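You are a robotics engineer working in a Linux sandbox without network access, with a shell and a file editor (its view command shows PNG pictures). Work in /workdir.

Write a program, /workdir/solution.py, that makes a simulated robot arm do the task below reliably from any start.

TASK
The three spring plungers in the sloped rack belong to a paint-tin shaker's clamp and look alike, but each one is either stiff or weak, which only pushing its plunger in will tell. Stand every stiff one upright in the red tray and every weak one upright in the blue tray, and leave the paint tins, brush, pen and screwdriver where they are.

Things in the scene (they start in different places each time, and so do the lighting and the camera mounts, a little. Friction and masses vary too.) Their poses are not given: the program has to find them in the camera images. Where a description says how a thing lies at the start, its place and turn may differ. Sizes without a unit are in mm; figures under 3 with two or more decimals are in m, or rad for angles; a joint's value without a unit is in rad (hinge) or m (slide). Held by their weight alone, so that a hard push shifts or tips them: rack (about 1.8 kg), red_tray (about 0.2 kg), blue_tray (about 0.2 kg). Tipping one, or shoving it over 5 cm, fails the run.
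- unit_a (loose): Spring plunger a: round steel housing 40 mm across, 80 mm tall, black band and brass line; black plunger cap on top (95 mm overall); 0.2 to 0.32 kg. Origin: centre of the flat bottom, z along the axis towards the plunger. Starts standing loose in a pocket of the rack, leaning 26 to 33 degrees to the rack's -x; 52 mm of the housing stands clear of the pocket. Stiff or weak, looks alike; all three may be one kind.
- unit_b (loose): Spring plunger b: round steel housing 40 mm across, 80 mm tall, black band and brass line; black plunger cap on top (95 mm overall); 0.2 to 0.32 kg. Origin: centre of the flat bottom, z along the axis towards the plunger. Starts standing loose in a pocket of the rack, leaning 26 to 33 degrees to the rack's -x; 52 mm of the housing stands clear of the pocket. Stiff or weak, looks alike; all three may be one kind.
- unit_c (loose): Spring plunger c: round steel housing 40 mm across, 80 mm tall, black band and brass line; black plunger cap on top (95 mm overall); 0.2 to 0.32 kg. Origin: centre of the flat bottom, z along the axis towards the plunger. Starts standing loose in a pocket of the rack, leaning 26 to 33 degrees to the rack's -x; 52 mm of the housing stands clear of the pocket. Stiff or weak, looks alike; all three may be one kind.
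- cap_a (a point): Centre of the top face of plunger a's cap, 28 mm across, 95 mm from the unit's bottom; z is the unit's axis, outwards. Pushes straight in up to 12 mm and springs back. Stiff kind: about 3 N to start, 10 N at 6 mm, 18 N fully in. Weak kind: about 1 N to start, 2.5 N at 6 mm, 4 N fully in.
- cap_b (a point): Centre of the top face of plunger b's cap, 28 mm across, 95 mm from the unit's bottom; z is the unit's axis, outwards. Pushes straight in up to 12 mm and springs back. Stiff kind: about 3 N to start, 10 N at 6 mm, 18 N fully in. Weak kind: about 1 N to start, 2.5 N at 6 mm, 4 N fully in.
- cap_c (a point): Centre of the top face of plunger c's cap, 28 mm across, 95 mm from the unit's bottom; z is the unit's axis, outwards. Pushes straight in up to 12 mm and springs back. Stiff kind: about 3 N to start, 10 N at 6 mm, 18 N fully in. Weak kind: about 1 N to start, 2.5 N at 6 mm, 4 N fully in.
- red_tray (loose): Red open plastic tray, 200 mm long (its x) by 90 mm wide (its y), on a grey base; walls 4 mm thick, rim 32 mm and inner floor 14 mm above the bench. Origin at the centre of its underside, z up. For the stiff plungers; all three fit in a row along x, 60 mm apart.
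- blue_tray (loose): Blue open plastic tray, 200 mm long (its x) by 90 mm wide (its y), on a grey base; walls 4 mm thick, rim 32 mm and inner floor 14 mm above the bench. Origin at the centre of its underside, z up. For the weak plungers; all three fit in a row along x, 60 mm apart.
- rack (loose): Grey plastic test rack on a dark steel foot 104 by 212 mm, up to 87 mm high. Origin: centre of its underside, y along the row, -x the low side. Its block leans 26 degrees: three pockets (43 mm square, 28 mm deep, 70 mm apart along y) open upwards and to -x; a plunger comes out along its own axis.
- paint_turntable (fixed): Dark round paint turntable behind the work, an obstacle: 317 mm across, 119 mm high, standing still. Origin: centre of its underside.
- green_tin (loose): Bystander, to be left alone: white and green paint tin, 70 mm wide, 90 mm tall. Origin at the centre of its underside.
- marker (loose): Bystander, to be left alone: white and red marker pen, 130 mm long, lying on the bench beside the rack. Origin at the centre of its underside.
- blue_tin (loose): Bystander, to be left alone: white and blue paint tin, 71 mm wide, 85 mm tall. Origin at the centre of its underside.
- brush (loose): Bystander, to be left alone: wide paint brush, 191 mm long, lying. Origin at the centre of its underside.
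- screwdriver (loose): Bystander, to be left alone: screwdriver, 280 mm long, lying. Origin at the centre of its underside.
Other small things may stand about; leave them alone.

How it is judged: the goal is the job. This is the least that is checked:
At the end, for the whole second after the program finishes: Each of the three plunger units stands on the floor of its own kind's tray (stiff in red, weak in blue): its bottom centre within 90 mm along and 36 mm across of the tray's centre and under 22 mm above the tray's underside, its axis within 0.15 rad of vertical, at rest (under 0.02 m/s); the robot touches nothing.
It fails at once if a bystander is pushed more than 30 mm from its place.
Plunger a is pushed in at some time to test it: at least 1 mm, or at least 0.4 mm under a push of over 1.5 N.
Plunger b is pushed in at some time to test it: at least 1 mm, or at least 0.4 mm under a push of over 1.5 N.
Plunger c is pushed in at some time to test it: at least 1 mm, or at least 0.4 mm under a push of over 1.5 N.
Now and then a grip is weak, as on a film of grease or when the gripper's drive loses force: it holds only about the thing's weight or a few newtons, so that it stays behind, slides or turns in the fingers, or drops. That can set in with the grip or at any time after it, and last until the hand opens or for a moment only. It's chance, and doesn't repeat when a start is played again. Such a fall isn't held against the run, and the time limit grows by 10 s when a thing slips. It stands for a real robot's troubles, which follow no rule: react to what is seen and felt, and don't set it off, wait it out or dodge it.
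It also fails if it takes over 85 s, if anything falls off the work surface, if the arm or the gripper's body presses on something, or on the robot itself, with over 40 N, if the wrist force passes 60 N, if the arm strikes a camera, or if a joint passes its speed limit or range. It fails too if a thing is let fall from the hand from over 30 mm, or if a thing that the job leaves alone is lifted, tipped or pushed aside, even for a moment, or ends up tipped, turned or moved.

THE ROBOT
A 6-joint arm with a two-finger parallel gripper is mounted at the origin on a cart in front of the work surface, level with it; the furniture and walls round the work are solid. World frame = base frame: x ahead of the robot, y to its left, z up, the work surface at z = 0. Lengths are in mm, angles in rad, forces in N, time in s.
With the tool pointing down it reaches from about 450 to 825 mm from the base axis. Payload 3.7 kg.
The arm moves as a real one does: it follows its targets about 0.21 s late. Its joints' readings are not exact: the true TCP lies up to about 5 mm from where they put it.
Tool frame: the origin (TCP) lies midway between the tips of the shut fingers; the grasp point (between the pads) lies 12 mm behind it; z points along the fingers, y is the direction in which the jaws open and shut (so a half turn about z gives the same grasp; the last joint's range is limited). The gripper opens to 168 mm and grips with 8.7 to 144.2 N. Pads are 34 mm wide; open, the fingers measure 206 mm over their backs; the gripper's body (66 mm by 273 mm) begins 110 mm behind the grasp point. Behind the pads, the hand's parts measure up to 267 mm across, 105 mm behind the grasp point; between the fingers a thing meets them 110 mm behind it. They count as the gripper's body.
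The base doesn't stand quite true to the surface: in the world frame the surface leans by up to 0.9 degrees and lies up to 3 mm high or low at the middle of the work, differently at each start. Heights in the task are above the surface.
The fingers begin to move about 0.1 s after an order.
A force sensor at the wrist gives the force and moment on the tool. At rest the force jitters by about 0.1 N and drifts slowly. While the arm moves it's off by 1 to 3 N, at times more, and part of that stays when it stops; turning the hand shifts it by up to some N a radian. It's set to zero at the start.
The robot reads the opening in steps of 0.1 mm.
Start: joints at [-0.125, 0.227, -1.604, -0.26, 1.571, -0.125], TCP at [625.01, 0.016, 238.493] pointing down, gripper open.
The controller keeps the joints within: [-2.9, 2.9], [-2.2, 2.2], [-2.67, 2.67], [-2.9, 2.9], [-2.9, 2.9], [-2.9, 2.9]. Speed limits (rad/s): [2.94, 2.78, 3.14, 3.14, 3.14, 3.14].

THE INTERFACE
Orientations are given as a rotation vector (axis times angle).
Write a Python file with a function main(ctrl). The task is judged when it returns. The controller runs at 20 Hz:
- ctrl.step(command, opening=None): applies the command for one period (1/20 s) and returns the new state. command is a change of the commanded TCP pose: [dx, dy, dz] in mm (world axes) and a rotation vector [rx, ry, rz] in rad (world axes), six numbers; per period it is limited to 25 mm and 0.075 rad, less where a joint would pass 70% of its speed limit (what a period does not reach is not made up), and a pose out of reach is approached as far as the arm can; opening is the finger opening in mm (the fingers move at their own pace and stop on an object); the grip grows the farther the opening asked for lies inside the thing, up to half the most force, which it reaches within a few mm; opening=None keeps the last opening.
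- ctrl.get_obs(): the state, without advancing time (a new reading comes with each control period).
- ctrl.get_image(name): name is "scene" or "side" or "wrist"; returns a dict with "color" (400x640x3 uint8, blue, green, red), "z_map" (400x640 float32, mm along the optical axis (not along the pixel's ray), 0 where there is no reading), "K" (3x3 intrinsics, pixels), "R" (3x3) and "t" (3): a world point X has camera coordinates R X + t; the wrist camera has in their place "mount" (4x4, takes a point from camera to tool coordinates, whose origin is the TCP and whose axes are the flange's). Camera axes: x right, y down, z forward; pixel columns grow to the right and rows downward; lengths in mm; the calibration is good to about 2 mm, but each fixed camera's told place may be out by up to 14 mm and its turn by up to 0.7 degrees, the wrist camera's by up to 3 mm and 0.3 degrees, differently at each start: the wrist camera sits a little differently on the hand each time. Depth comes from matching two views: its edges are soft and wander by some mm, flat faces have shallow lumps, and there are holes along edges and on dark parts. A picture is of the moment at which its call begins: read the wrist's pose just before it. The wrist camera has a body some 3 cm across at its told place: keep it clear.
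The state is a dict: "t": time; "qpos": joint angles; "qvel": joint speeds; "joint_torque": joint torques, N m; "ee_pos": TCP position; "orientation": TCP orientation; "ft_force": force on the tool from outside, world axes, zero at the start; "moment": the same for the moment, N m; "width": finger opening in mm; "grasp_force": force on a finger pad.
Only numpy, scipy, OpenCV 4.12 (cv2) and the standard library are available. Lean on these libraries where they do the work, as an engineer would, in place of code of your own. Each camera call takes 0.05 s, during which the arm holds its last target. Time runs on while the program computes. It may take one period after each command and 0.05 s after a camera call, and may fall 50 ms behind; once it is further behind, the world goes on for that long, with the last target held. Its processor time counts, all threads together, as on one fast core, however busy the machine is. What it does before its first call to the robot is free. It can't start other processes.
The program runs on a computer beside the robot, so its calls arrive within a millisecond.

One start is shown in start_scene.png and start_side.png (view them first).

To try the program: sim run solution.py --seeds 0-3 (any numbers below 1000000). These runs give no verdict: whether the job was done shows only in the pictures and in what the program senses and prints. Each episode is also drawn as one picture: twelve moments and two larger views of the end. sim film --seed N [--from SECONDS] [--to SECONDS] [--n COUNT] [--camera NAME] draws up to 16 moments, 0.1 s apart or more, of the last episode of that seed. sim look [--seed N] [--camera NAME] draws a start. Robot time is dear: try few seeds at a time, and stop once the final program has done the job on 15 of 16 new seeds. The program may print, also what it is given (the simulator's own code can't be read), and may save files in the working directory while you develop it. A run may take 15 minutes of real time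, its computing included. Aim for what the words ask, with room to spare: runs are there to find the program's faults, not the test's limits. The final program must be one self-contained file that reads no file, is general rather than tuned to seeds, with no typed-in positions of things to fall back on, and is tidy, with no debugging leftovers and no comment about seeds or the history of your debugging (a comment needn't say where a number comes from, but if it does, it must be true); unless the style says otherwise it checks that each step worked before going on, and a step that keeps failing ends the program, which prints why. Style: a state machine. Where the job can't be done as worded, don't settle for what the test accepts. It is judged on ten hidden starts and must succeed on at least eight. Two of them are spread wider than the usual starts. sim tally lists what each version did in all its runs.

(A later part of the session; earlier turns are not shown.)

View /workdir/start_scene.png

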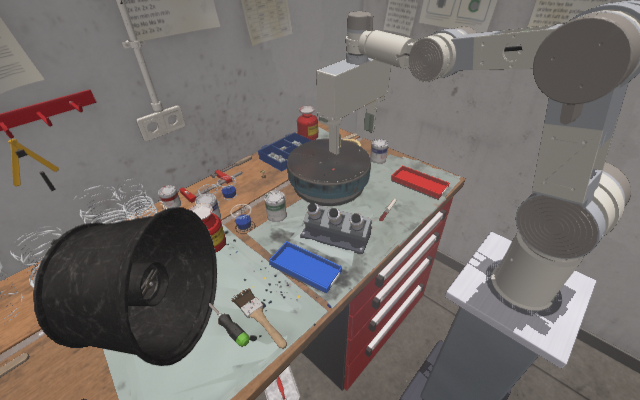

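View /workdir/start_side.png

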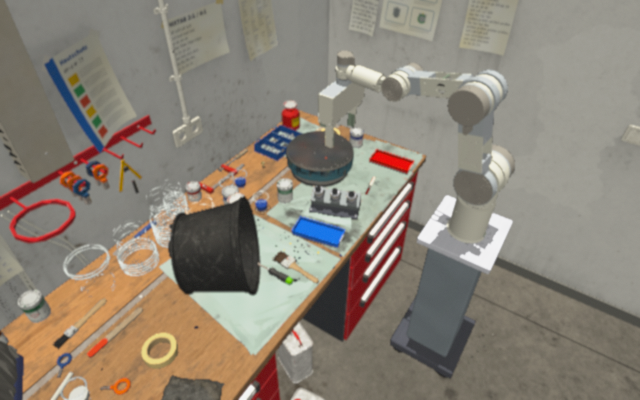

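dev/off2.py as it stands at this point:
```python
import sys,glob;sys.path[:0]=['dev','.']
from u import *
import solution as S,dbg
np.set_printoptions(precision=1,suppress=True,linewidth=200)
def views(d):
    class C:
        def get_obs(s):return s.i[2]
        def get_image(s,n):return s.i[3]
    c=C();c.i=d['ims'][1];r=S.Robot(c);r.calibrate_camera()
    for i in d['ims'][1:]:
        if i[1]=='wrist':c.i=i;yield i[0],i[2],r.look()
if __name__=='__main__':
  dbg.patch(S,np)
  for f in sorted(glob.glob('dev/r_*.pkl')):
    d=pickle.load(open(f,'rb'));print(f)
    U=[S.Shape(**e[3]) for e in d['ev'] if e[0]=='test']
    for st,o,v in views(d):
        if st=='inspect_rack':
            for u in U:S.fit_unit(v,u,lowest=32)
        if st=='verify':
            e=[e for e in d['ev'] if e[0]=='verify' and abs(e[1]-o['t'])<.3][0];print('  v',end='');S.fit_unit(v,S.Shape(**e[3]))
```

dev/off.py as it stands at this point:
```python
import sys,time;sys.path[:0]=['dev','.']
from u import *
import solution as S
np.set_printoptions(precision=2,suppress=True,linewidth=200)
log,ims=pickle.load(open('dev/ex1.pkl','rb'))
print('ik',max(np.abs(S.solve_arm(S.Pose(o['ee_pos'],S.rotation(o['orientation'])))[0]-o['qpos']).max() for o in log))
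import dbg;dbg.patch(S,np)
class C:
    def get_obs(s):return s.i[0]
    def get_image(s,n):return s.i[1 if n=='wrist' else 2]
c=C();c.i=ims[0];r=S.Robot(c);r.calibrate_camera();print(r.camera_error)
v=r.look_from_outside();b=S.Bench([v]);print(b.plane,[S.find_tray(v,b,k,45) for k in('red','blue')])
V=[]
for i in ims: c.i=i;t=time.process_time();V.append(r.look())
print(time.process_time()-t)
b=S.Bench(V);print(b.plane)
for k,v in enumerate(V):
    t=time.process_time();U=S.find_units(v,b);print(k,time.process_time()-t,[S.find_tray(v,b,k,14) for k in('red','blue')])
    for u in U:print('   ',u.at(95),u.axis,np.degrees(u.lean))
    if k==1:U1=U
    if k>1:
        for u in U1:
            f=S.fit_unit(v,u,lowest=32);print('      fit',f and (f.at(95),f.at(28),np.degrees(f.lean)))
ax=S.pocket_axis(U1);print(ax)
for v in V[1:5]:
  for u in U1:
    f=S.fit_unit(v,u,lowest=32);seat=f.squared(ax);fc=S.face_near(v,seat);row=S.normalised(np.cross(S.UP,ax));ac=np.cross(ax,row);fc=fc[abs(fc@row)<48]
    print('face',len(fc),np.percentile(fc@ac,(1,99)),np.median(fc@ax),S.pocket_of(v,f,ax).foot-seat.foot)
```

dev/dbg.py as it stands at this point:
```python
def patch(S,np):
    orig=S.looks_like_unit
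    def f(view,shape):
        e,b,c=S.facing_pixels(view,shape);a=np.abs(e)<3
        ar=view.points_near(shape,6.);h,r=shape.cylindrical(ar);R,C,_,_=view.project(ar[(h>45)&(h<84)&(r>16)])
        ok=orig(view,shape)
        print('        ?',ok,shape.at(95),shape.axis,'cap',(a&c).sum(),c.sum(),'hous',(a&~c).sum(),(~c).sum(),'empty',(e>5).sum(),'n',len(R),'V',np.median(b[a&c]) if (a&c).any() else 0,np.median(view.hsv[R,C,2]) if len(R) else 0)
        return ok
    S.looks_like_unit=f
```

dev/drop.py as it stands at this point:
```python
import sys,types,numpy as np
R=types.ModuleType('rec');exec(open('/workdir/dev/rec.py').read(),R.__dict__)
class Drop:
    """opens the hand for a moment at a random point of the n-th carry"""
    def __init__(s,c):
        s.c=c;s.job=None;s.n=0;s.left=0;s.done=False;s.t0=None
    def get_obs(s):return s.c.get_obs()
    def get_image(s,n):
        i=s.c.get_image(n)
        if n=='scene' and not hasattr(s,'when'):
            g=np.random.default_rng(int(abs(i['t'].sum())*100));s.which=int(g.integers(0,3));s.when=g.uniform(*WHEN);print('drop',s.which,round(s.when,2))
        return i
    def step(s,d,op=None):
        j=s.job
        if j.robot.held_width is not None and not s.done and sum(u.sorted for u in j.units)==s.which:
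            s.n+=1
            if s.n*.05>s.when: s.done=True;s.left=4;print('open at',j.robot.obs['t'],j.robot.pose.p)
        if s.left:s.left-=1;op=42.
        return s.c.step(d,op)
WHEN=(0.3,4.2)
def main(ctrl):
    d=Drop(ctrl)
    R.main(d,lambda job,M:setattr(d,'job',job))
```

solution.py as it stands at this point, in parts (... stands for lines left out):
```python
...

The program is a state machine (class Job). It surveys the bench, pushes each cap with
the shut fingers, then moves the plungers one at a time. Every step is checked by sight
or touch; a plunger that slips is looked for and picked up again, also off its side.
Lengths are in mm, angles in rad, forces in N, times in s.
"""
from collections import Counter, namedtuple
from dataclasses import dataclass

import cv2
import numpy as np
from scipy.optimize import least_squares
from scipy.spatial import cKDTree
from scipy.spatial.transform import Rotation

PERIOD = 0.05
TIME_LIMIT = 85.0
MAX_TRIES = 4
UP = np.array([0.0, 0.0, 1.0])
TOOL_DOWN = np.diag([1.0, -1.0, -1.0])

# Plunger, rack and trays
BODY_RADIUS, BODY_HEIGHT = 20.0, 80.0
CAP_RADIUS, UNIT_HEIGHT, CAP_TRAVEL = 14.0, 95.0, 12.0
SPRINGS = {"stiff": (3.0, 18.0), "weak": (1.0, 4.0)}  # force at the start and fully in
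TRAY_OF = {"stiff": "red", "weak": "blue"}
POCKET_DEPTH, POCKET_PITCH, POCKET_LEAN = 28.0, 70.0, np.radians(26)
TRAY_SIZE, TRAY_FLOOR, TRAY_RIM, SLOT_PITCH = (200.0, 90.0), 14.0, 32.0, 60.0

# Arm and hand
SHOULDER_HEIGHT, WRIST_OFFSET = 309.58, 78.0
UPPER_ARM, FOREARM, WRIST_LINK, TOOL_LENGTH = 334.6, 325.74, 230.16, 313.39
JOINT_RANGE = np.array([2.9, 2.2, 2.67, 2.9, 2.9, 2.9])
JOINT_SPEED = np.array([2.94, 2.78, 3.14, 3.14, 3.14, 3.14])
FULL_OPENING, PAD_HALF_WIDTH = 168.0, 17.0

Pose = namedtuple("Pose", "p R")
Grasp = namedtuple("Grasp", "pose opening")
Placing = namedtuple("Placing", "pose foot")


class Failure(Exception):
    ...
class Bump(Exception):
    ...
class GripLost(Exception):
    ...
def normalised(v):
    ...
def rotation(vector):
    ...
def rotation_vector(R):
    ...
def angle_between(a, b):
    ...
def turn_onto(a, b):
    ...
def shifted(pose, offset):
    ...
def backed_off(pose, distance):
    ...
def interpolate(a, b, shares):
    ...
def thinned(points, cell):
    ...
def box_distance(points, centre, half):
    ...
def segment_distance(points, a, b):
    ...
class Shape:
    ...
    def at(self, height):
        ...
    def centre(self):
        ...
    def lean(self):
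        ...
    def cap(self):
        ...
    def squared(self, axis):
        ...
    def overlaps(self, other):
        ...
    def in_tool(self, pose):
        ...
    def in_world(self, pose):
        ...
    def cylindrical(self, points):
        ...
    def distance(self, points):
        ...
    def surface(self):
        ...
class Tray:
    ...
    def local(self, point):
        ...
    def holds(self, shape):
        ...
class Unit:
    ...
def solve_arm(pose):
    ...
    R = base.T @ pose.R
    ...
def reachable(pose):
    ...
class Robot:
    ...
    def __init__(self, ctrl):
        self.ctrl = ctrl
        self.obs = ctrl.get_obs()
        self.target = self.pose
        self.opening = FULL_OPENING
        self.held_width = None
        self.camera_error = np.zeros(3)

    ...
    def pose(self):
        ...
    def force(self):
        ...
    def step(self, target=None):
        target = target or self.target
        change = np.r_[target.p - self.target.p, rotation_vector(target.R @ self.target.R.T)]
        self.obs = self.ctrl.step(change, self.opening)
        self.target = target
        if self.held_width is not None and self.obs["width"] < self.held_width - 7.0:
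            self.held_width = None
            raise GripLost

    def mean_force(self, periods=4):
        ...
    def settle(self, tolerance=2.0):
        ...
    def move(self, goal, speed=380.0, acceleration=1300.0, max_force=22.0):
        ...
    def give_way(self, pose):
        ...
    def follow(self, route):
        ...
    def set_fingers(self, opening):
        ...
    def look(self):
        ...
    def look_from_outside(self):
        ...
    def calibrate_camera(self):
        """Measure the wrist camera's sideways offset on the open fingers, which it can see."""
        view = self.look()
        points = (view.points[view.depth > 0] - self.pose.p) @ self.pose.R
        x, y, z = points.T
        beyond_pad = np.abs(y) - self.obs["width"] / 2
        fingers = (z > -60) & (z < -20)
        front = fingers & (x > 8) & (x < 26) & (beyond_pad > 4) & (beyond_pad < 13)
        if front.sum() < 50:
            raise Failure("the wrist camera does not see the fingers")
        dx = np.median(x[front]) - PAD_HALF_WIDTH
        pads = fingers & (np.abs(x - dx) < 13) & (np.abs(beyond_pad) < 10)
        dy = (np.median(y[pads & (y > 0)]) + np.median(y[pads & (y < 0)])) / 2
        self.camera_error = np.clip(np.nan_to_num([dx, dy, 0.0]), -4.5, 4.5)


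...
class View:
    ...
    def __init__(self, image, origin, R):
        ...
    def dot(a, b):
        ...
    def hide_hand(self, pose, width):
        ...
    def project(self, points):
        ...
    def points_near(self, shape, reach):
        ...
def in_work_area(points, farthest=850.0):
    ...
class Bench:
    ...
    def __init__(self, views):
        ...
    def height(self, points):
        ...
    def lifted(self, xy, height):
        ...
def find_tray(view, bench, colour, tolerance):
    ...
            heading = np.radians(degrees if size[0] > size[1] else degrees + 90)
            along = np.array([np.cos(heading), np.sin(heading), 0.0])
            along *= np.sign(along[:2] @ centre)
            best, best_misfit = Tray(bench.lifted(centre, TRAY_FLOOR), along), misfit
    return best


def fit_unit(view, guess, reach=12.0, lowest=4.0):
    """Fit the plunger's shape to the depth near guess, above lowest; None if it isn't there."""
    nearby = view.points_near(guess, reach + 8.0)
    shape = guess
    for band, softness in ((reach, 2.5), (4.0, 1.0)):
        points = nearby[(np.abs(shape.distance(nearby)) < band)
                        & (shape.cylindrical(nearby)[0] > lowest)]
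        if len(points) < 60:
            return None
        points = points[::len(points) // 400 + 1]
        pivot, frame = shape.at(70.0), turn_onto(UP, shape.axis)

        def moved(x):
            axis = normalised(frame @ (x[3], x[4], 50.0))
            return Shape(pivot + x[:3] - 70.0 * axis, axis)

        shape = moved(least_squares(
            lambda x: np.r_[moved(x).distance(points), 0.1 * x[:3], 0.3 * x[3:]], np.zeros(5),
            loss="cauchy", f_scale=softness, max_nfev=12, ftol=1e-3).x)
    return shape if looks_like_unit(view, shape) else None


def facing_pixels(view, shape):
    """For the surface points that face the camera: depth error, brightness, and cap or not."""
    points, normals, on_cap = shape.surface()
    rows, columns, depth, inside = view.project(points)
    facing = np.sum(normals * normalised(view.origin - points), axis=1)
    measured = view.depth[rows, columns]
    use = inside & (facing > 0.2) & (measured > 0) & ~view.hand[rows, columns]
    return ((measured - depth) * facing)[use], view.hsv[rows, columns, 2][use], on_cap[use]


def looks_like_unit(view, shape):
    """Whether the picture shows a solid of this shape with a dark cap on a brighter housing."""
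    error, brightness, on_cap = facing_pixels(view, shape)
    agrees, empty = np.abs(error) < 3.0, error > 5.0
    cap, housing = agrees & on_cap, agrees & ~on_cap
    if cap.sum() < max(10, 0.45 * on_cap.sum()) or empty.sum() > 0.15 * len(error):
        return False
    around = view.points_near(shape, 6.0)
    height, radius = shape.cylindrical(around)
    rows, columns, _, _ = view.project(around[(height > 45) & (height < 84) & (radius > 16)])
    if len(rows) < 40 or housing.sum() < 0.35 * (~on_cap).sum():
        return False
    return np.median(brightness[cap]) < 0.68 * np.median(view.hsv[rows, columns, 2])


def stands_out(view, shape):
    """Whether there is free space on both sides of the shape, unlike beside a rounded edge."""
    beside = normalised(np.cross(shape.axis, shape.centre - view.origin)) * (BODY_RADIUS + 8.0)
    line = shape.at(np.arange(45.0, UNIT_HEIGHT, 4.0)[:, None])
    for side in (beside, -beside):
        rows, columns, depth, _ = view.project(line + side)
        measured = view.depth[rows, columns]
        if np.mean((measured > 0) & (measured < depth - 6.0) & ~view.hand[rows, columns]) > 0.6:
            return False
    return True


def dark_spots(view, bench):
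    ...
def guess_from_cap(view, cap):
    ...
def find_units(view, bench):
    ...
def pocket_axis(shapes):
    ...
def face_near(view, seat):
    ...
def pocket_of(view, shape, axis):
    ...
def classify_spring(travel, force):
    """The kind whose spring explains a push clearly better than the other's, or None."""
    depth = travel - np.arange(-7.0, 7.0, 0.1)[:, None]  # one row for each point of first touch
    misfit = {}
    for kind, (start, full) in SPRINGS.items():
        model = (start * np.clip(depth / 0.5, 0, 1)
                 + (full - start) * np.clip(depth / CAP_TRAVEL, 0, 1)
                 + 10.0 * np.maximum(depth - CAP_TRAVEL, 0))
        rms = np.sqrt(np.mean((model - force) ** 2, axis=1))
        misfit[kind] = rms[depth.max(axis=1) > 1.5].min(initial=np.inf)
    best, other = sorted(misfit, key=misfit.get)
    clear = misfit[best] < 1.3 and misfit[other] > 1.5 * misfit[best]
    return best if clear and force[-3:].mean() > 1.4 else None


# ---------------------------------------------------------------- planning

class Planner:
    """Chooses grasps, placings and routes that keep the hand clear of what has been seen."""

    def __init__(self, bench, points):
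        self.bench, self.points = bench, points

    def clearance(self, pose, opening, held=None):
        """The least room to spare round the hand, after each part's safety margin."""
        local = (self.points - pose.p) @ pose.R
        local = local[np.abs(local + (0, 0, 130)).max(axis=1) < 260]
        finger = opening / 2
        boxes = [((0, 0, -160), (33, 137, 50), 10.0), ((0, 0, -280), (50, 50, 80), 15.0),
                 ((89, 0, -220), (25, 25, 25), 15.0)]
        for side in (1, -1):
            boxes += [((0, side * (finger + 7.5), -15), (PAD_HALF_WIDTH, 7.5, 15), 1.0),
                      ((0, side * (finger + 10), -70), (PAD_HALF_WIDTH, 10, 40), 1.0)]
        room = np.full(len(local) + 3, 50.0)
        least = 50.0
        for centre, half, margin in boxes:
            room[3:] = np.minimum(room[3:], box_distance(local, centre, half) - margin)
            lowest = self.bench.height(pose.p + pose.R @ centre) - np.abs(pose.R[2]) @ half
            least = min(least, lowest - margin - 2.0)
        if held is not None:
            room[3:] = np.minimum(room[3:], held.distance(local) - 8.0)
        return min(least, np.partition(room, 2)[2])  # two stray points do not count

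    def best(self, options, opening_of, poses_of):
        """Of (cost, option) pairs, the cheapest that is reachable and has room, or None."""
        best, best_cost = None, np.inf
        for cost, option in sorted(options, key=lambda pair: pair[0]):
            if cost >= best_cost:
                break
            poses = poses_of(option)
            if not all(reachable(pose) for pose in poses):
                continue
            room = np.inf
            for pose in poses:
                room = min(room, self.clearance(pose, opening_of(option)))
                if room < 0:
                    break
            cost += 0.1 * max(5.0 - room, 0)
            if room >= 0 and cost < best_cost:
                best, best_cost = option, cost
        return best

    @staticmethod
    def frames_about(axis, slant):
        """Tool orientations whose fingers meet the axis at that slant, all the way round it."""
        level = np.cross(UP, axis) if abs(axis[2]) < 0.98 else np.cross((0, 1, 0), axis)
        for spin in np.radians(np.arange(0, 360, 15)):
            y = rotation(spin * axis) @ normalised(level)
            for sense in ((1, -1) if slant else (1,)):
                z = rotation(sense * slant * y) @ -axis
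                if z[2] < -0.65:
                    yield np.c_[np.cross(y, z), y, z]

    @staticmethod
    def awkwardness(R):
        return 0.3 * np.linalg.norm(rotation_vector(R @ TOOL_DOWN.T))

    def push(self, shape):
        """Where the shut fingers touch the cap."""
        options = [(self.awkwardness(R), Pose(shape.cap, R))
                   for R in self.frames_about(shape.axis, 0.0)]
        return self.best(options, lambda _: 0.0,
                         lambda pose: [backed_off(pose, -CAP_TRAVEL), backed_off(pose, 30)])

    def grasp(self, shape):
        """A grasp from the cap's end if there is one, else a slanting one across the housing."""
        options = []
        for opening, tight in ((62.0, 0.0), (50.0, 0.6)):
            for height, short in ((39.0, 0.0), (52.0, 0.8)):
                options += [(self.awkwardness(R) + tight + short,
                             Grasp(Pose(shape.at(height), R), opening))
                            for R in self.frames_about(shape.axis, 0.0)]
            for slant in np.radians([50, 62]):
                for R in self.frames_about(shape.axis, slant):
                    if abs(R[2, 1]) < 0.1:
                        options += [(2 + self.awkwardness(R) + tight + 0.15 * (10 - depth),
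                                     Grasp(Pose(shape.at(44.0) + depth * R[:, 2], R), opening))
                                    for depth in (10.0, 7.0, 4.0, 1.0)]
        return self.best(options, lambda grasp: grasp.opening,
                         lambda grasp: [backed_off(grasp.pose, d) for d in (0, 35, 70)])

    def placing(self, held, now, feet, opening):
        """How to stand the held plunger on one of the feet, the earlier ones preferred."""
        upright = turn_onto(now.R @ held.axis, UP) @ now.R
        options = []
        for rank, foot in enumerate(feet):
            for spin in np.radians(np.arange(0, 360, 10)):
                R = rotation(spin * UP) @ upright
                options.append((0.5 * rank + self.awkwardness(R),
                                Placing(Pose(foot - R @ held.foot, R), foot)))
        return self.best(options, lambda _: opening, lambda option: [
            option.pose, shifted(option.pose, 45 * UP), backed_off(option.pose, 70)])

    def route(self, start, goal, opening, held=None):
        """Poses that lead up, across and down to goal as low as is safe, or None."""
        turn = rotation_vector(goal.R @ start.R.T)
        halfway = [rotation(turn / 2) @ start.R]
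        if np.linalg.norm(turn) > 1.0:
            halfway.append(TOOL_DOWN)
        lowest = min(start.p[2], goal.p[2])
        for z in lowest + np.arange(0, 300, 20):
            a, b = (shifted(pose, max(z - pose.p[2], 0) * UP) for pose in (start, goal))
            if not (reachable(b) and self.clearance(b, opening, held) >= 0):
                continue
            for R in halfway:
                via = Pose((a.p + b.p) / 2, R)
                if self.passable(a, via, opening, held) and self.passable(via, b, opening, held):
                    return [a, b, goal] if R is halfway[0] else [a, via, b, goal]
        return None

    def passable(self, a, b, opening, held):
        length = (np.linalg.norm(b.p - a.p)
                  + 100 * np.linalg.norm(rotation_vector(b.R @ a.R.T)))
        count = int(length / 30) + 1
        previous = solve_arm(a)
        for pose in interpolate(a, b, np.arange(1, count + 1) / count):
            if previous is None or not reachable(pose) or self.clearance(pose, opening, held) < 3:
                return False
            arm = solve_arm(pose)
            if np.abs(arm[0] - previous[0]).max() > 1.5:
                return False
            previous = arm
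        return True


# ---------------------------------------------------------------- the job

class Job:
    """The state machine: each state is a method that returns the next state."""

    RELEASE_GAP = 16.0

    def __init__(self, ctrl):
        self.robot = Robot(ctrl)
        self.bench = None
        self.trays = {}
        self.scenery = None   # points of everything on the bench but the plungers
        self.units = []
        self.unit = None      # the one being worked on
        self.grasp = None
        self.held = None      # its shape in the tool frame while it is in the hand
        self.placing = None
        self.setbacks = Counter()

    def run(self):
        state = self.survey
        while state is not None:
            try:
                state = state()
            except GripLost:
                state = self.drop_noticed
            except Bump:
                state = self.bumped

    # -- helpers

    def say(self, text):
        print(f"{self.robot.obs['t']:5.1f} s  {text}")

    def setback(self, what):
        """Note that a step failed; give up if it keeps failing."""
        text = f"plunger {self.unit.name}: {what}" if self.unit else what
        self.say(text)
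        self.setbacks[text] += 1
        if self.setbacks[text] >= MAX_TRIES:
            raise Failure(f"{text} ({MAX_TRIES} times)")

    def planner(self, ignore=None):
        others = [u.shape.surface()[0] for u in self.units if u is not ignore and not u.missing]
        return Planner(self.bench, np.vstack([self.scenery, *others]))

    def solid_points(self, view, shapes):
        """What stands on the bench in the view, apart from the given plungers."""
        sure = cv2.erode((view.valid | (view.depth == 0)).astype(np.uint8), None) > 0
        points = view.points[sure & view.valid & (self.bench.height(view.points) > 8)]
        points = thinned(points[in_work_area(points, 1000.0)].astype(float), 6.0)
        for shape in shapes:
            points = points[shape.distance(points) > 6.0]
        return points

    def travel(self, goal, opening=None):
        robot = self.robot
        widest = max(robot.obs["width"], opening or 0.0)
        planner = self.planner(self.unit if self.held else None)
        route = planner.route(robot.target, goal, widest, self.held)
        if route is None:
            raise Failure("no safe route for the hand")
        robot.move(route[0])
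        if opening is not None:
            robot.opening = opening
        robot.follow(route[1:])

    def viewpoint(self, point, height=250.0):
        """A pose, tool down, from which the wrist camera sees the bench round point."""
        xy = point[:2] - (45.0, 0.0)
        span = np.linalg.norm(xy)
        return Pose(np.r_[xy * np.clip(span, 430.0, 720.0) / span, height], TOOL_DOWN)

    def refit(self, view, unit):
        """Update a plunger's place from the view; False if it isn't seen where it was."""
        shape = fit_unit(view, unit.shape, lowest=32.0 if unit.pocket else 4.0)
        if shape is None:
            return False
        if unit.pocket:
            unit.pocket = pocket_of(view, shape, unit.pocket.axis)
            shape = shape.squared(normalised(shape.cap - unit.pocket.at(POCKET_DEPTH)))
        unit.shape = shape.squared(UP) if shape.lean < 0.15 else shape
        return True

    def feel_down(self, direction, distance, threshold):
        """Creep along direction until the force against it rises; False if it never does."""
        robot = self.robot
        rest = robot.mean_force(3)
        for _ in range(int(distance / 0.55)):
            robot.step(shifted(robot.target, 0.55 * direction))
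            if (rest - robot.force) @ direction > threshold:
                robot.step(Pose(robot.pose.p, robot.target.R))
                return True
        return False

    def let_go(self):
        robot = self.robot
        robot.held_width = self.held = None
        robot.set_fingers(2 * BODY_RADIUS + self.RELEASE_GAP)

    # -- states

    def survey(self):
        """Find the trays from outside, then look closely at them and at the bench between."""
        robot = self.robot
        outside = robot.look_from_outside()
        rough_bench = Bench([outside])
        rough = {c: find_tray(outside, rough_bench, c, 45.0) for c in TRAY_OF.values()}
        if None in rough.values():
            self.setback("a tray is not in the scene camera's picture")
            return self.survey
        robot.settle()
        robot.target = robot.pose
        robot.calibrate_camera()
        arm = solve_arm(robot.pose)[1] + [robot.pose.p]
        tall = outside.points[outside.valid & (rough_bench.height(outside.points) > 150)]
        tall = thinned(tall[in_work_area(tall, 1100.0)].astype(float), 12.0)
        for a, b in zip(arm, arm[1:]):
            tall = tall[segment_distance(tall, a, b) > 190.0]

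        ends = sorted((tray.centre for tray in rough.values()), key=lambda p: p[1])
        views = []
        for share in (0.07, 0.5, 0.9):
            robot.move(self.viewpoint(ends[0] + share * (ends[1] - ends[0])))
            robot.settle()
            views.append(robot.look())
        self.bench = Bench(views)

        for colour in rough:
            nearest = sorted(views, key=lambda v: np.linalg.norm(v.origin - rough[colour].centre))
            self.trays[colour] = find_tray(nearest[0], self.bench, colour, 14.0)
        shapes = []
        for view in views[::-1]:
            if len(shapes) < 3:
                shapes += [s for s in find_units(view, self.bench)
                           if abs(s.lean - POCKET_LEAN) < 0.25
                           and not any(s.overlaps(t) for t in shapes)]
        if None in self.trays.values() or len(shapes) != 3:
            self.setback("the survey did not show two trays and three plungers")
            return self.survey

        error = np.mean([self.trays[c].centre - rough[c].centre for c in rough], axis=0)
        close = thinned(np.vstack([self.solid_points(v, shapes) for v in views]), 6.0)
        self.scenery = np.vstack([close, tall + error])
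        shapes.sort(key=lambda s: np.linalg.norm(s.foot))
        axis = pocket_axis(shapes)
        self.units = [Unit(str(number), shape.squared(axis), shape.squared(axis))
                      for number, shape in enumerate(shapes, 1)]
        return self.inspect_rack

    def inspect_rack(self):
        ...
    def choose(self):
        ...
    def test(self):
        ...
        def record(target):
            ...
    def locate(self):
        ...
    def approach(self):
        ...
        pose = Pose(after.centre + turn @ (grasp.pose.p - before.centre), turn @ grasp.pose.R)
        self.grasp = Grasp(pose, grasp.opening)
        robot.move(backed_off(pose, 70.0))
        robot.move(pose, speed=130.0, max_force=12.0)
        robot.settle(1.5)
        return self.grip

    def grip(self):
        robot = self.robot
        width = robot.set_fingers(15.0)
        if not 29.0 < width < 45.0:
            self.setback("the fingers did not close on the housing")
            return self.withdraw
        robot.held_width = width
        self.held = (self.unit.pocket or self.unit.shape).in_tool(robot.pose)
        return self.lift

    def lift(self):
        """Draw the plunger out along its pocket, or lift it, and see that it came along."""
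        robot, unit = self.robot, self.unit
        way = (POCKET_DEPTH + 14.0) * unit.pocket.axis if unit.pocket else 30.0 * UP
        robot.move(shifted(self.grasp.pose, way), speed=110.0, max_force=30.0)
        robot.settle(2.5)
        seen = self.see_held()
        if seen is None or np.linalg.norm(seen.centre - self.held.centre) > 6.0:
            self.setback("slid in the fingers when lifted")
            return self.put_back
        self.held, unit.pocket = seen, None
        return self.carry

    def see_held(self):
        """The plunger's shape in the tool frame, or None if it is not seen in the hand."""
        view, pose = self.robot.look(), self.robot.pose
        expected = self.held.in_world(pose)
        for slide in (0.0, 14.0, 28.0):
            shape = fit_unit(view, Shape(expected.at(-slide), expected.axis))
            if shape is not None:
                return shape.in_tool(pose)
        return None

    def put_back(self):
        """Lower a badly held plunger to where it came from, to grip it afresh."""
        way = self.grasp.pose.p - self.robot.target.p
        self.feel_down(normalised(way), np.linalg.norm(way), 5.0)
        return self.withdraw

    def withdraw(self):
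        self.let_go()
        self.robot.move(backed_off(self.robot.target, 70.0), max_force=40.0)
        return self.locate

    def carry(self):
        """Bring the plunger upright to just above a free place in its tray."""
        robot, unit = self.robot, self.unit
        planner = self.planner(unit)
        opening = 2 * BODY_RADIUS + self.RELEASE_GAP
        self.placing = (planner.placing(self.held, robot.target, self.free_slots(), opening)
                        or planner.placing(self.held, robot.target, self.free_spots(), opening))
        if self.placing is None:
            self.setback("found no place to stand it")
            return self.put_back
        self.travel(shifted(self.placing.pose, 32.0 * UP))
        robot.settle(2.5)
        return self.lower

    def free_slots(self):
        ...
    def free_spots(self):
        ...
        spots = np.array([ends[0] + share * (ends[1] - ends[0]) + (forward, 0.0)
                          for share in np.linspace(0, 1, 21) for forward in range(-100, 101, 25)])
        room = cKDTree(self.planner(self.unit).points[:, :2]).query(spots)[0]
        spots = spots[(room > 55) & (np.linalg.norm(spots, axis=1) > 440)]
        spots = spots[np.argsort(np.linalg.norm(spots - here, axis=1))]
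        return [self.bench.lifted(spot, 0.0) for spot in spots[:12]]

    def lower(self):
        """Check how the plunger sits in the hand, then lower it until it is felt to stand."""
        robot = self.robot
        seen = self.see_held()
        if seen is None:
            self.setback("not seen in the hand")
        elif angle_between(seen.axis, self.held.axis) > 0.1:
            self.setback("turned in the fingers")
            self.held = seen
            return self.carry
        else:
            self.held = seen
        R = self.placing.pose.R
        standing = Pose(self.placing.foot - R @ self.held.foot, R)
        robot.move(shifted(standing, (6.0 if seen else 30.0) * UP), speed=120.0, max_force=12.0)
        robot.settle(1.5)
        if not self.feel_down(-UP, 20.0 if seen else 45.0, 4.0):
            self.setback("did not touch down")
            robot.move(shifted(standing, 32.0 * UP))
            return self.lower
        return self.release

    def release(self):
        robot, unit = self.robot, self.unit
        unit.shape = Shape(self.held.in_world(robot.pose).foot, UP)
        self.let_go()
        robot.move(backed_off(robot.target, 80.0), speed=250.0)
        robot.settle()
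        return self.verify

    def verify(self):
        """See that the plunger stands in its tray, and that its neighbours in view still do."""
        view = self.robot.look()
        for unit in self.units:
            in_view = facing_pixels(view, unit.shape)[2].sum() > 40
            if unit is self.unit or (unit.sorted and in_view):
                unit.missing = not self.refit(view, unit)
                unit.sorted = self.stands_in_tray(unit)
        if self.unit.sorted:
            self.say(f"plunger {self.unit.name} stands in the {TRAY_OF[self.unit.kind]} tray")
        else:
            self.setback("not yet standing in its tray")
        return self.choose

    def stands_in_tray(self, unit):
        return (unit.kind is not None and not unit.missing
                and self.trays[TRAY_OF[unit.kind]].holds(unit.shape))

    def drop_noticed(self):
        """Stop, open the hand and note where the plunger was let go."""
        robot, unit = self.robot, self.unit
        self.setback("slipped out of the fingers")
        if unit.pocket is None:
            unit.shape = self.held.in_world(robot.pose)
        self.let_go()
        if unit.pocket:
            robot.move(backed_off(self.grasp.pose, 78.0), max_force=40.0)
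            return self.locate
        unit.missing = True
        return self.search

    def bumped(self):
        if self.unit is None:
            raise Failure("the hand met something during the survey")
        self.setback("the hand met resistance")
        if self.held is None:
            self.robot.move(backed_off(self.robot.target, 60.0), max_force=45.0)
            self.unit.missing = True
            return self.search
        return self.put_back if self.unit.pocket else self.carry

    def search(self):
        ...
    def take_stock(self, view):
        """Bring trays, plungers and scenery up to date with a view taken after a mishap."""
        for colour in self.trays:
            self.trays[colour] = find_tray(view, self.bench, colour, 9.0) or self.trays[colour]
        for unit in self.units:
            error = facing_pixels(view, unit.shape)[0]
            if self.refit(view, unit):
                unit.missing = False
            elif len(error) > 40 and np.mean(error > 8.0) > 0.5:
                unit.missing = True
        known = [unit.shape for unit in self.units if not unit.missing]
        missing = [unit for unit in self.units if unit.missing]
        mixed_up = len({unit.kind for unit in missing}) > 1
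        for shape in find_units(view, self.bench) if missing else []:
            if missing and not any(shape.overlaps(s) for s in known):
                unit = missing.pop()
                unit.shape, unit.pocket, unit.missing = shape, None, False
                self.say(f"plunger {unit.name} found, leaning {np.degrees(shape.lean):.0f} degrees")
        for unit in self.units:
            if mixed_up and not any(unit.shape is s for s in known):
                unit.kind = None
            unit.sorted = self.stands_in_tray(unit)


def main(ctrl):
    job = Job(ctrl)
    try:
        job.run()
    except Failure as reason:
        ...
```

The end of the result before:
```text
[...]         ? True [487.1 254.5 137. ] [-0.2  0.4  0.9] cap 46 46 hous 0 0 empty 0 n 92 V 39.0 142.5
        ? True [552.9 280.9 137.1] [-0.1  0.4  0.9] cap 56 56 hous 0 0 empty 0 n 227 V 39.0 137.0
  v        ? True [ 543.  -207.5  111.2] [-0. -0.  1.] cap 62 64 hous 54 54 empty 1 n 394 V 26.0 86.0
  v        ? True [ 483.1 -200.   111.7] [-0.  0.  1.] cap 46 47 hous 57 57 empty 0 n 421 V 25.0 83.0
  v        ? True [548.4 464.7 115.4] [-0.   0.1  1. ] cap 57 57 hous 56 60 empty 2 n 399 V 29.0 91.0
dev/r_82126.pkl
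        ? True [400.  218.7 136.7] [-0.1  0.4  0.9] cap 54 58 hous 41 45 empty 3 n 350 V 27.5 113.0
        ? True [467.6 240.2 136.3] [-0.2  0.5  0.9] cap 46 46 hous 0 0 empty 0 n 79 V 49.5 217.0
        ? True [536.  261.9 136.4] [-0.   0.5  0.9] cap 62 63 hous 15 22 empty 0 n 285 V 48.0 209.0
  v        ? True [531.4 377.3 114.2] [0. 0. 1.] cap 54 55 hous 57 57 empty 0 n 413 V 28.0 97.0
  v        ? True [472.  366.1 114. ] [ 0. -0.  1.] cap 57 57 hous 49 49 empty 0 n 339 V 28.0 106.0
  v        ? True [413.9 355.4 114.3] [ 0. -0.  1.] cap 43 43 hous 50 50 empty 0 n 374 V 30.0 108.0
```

```bash
cd /workdir; cat > dev/ed.py <<'E'
s=open('/workdir/solution.py').read()
def rep(a,b):
    global s
    assert s.count(a)==1,(s.count(a),a)
    s=s.replace(a,b)
def between(a,b,new):
    global s
    assert s.count(a)==1,a
    i=s.index(a);j=s.index(b,i+1);s=s[:i]+new+s[j:]
def save():open('/workdir/solution.py','w').write(s)
E
python3 - <<'E'
import sys;sys.path.insert(0,'dev')
from ed import *
rep("TIME_LIMIT = 85.0\n","")
rep("FULL_OPENING, PAD_HALF_WIDTH = 168.0, 17.0\n","""FULL_OPENING, PAD_HALF_WIDTH, PAD_LENGTH = 168.0, 17.0, 63.2
GRIP_OPENING = 31.0     # well inside the housing, yet too wide to catch a falling cap
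RELEASE_OPENING = 56.0
SLIDE = 30.0            # how much lower a plunger may come to hang if the grip falters
""")
rep("self.held_width = None\n        self.camera_error","self.holding = False\n        self.camera_error")
rep('''if self.held_width is not None and self.obs["width"] < self.held_width - 7.0:
            self.held_width = None''','''if self.holding and self.obs["width"] < GRIP_OPENING + 2.5:
            self.holding = False''')
rep("camera's sideways offset on","camera's offset on")
rep('''        self.camera_error = np.clip(np.nan_to_num([dx, dy, 0.0]), -4.5, 4.5)''',
'''        pad_ends = ((np.abs(z + PAD_LENGTH) < 10) & (np.abs(x - dx - 8) < 5)
                    & (np.abs(np.abs(y - dy) - self.obs["width"] / 2 - 4.2) < 1.8))
        dz = np.median(z[pad_ends]) + PAD_LENGTH
        self.camera_error += np.clip(np.nan_to_num([dx, dy, dz]), -4.5, 4.5)''')
between("def fit_unit","def facing_pixels",'''def fit_unit(view, guess, lowest=4.0, axis_trust=1.0, in_hand=False):
    """Fit the plunger's shape to the depth near guess, above lowest; None if it isn't there."""
    nearby = view.points_near(guess, 20.0)
    shape = guess
    for band, softness in ((12.0, 2.5), (4.0, 1.0)):
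        points = nearby[(np.abs(shape.distance(nearby)) < band)
                        & (shape.cylindrical(nearby)[0] > lowest)]
        if len(points) < 60:
            return None
        points = points[::len(points) // 400 + 1]
        pivot, frame = shape.at(70.0), turn_onto(UP, shape.axis)

        def moved(x):
            axis = normalised(frame @ (x[3], x[4], 50.0))
            return Shape(pivot + x[:3] - 70.0 * axis, axis)

        def residuals(x):
            softened = softness * np.arcsinh(moved(x).distance(points) / softness * 2) / 2
            return np.r_[softened, 0.1 * x[:3], axis_trust * x[3:]]

        shape = moved(least_squares(residuals, np.zeros(5), max_nfev=12, ftol=1e-3).x)
    return shape if looks_like_unit(view, shape, cap_may_hide=in_hand) else None


''')
rep("facing > 0.2) & (measured","facing > 0.25) & (measured")
between("def looks_like_unit","def stands_out",'''def looks_like_unit(view, shape, cap_may_hide):
    """Whether the picture shows a solid of this shape with a dark cap on a brighter housing."""
    error, brightness, on_cap = facing_pixels(view, shape)
    agrees, empty = np.abs(error) < 3.0, error > 5.0
    cap, housing = agrees & on_cap, agrees & ~on_cap
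    if empty.sum() > 0.15 * len(error) or housing.sum() < 0.35 * (~on_cap).sum():
        return False
    if cap.sum() < max(10, 0.45 * on_cap.sum()):
        return cap_may_hide and housing.sum() > 40 and (empty & on_cap).sum() < 4
    around = view.points_near(shape, 6.0)
    height, radius = shape.cylindrical(around)
    rows, columns, _, _ = view.project(around[(height > 45) & (height < 84) & (radius > 16)])
    return (len(rows) > 25
            and np.median(brightness[cap]) < 0.68 * np.median(view.hsv[rows, columns, 2]))


''')
rep('''            room[3:] = np.minimum(room[3:], held.distance(local) - 8.0)
''','''            for slide in (0.0, SLIDE):
                room[3:] = np.minimum(room[3:], held.distance(local + slide * held.axis) - 4.0)
''')
rep('''options += [(2 + self.awkwardness(R) + tight + 0.15 * (10 - depth),''','''cost = 2 + self.awkwardness(R) + tight
                        cost += 0.0 if R[:, 0] @ shape.axis > 0 else 0.4  # cap out of sight
                        options += [(cost + 0.15 * (10 - depth),''')
rep("shifted(option.pose, 45 * UP)","shifted(option.pose, HOVER * UP)")
rep("SLIDE = 30.0 ","HOVER = 44.0            # height of the pause before setting down: more than it can slide\nSLIDE = 30.0 ")
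rep("halfway.append(TOOL_DOWN)","middle = start.p + goal.p\n            halfway.append(rotation(np.arctan2(middle[1], middle[0]) * UP) @ TOOL_DOWN)")
rep('''    RELEASE_GAP = 16.0

''','')
between("    def planner(self","    def solid_points",'''    def planner(self, target=None):
        """A planner for which everything but the target plunger is an obstacle."""
        others = [u.shape.surface()[0] for u in self.units if u is not target and not u.missing]
        return Planner(self.bench, np.vstack([self.scenery, *others]))

''')
between("    def viewpoint","    # -- states",'''    def viewpoint(self, point):
        """A pose, tool down, from which the wrist camera sees the bench round point."""
        xy = point[:2] - (35.0, 0.0)
        span = np.linalg.norm(xy)
        return Pose(np.r_[xy * np.clip(span, 430.0, 720.0) / span, 270.0], TOOL_DOWN)

    def look_down_at(self, point):
        self.robot.move(self.viewpoint(point))
        self.robot.settle()
        return self.robot.look()

    def refit(self, view, unit):
        """Update a plunger's place from the view; False if it isn't seen where it was."""
        supported = unit.pocket is not None or unit.shape.lean < 0.01
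        shape = fit_unit(view, unit.shape, lowest=32.0 if unit.pocket else 4.0,
                         axis_trust=4.0 if supported else 1.0)
        if shape is None:
            return False
        if unit.pocket:
            unit.pocket = pocket_of(view, shape, unit.pocket.axis)
            shape = shape.squared(normalised(shape.cap - unit.pocket.at(POCKET_DEPTH)))
        unit.shape = shape.squared(UP) if shape.lean < 0.15 else shape
        return True

    def see_held(self):
        """The plunger's shape in the tool frame, or None if it is not seen in the hand."""
        view, pose = self.robot.look(), self.robot.pose
        for slide, turn in product((0.0, 14.0, 28.0), (0.0, 0.35, -0.35)):
            guess = Shape(self.held.at(-slide), self.held.axis).in_world(
                Pose(np.zeros(3), rotation((0.0, turn, 0.0))))
            shape = fit_unit(view, guess.in_world(pose), in_hand=True)
            if shape is not None:
                shape = shape.in_tool(pose)
                between_pads = np.array([1.0, 0.0, 1.0])
                return Shape(shape.foot * between_pads, normalised(shape.axis * between_pads))
        return None

    def feel_way(self, direction, clear, beyond):
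        """Advance slowly over the stretch that should be clear, then creep on until something
        is felt. Returns whether it was."""
        robot = self.robot
        rest, done = robot.mean_force(3), 0.0
        while done < clear + beyond:
            stride = 1.3 if done < clear - 2.0 else 0.55
            robot.step(shifted(robot.target, stride * direction))
            done += stride
            if (rest - robot.force) @ direction > 4.5:
                robot.step(Pose(robot.pose.p, robot.target.R))
                return True
        return False

    def let_go(self):
        self.robot.holding, self.held = False, None
        self.robot.set_fingers(RELEASE_OPENING)

''')
rep("from dataclasses import dataclass\n","from dataclasses import dataclass\nfrom itertools import product\n")
between("        views = []\n        for share","        if None in self.trays.values()",'''        views = [self.look_down_at(ends[0] + share * (ends[1] - ends[0]))
                 for share in (0.07, 0.5, 0.9)]
        self.bench = Bench(views)

        for colour, tray in rough.items():
            nearest = min(views, key=lambda view: np.linalg.norm(view.origin - tray.centre))
            self.trays[colour] = find_tray(nearest, self.bench, colour, 14.0)
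        shapes = []
        for view in views[::-1]:
            self.add_racked(view, shapes)
        for aside in ((20, -90, 0), (90, 90, 0), (-70, -90, 0)):
            if len(shapes) < 3:
                seen = [shape.cap for shape in shapes] or ends
                views.append(self.look_down_at(np.mean(seen, axis=0) + aside))
                self.add_racked(views[-1], shapes)
''')
rep('''    def let_go(self):''','''    def add_racked(self, view, shapes):
        """Extend shapes by the leaning plungers that the view adds."""
        if len(shapes) < 3:
            shapes += [shape for shape in find_units(view, self.bench)
                       if abs(shape.lean - POCKET_LEAN) < 0.25
                       and not any(shape.overlaps(known) for known in shapes)]

    def let_go(self):''')
between("    def grip(self)","    def withdraw",'''    def grip(self):
        robot = self.robot
        if not 35.0 < robot.set_fingers(GRIP_OPENING) < 45.0:
            self.setback("the fingers did not close on the housing")
            return self.withdraw
        robot.holding = True
        self.held = (self.unit.pocket or self.unit.shape).in_tool(robot.pose)
        return self.lift

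    def lift(self):
        """Raise the plunger a little, see that it came along, then draw it clear."""
        robot, unit = self.robot, self.unit
        way = unit.pocket.axis if unit.pocket else UP
        robot.move(shifted(self.grasp.pose, 19.0 * way), speed=110.0, max_force=30.0)
        robot.settle(2.5)
        seen = self.see_held()
        if seen is None or np.linalg.norm(seen.centre - self.held.centre) > 6.0:
            self.setback("slid in the fingers when lifted")
            return self.put_back
        self.held = seen
        robot.move(shifted(self.grasp.pose, (POCKET_DEPTH + HOVER) * way), speed=200.0)
        unit.pocket = None
        return self.carry

    def put_back(self):
        """Lower a badly held plunger to where it came from, to grip it afresh."""
        robot = self.robot
        way = self.grasp.pose.p - robot.target.p
        if np.linalg.norm(way) > 1.0:
            self.feel_way(normalised(way), np.linalg.norm(way), 0.0)
        robot.settle()
        return self.withdraw

''')
rep('''        opening = 2 * BODY_RADIUS + self.RELEASE_GAP
        self.placing = (planner.placing(self.held, robot.target, self.free_slots(), opening)
                        or planner.placing(self.held, robot.target, self.free_spots(), opening))
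''','''        self.placing = (planner.placing(self.held, robot.target, self.free_slots())
                        or planner.placing(self.held, robot.target, self.free_spots()))
''')
rep("def placing(self, held, now, feet, opening):","def placing(self, held, now, feet):")
rep("lambda _: opening, lambda option","lambda _: RELEASE_OPENING, lambda option")
rep("shifted(self.placing.pose, 32.0 * UP))\n        robot.settle(2.5)","shifted(self.placing.pose, HOVER * UP))\n        robot.settle(2.5)")
between("    def lower(self)","    def release",'''    def lower(self):
        """Check how the plunger sits in the hand, then lower it until it is felt to stand."""
        robot, floor = self.robot, self.placing.foot
        seen = self.see_held()
        if seen is None:
            self.say(f"plunger {self.unit.name} is felt but not seen in the hand")
        else:
            turned = angle_between(seen.axis, self.held.axis) > 0.1
            self.held = seen
            if turned:
                self.setback("turned in the fingers")
                return self.carry
        way = floor - self.held.in_world(robot.target).foot
        robot.move(shifted(robot.target, way * (1, 1, 0)))
        if self.feel_way(-UP, -way[2] - 2.0, 11.0):
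            return self.release
        # A weak grip lets the plunger ride up in the fingers without much force.
        self.held = self.see_held() or self.held
        if self.held.in_world(robot.pose).foot[2] > floor[2] - 5.0:
            return self.release
        self.setback("did not touch down")
        return self.lower

''')
rep('''        robot.move(backed_off(robot.target, 80.0), speed=250.0)''','''        robot.move(backed_off(robot.target, 80.0), speed=250.0)''')
between("    def drop_noticed","    def bumped",'''    def drop_noticed(self):
        """Open the hand, back away, and look for the plunger where it was let go."""
        robot, unit = self.robot, self.unit
        self.setback("slipped out of the fingers")
        if unit.pocket is None:
            unit.shape = self.held.in_world(robot.pose)
        self.let_go()
        if unit.pocket:
            robot.move(backed_off(self.grasp.pose, 78.0), max_force=40.0)
            return self.locate
        unit.missing = True
        return self.search

''')
rep('''            unit.sorted = self.stands_in_tray(unit)


def main''','''            unit.sorted = self.stands_in_tray(unit)
        if not missing:
            rows, columns, depth, inside = view.project(self.scenery)
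            gone = inside & view.valid[rows, columns] & (view.depth[rows, columns] > depth + 8.0)
            fresh = self.solid_points(view, [unit.shape for unit in self.units])
            self.scenery = thinned(np.vstack([fresh, self.scenery[~gone]]), 6.0)


def main''')
save()
E
sed -i 's/def f(view,shape):/def f(view,shape,**k):/; s/orig(view,shape)/orig(view,shape,**k)/' dev/dbg.py; sed -i 's/lowest=32)/lowest=32,axis_trust=4)/' dev/off2.py;  OMP_NUM_THREADS=1 python3 dev/off2.py | grep -c True;  OMP_NUM_THREADS=1 python3 dev/off2.py | grep False;  OMP_NUM_THREADS=1 python3 dev/off.py | grep -v '? \|fit\|face'
sed -i 's/j.robot.held_width is not None/j.robot.holding/; s/s.left=4/s.left=7/; s/op=42./op=46./; s/WHEN=(0.3,4.2)/WHEN=(1.4,3.6)/' dev/drop.py
```

```text
63
ik 2.4424906541753444e-15
[-2.55 -0.49 -2.1 ]
[-0.01  0.02  8.56] [Tray(centre=array([ 537.07, -238.47,   12.55]), along=array([0.99, 0.15, 0.  ])), Tray(centre=array([513.22, 445.65,  23.1 ]), along=array([ 0.97, -0.24, -0.  ]))]
0.02033286099999998
[0.   0.01 4.43]
0 0.06953387699999991 [None, None]
    [619.92 208.28 138.63] [0.15 0.38 0.91] 24.06084732075084
1 0.11863931900000002 [None, Tray(centre=array([535.92, 438.33,  25.46]), along=array([ 0.97, -0.24, -0.  ]))]
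    [489.46 262.99 137.76] [0.16 0.38 0.91] 24.531588024943034
    [553.16 236.04 137.87] [0.12 0.4  0.91] 24.622119099973606
    [618.83 209.17 137.12] [0.18 0.4  0.9 ] 25.933313874969038
2 0.09928081799999999 [None, None]
    [487.78 262.58 136.77] [0.13 0.42 0.9 ] 26.101551880184832
3 0.13290177400000003 [None, None]
    [488.44 260.98 137.72] [0.15 0.36 0.92] 22.804208439347622
4 0.11827354099999998 [None, None]
    [488.36 261.94 137.6 ] [0.16 0.39 0.91] 24.721490873786202
5 0.09336013899999984 [None, None]
6 0.15904539400000006 [None, Tray(centre=array([535.01, 444.42,  25.53]), along=array([ 0.97, -0.24, -0.  ]))]
7 0.055828271999999846 [Tray(centre=array([ 562.12, -258.05,   16.9 ]), along=array([0.99, 0.17, 0.  ])), None]
8 0.07685971400000002 [None, None]
    [555.43 234.32 138.84] [0.17 0.38 0.91] 24.803173790846422
    [490.18 262.14 138.92] [0.15 0.41 0.9 ] 25.865779056931654
[0.17 0.4  0.9 ]
```

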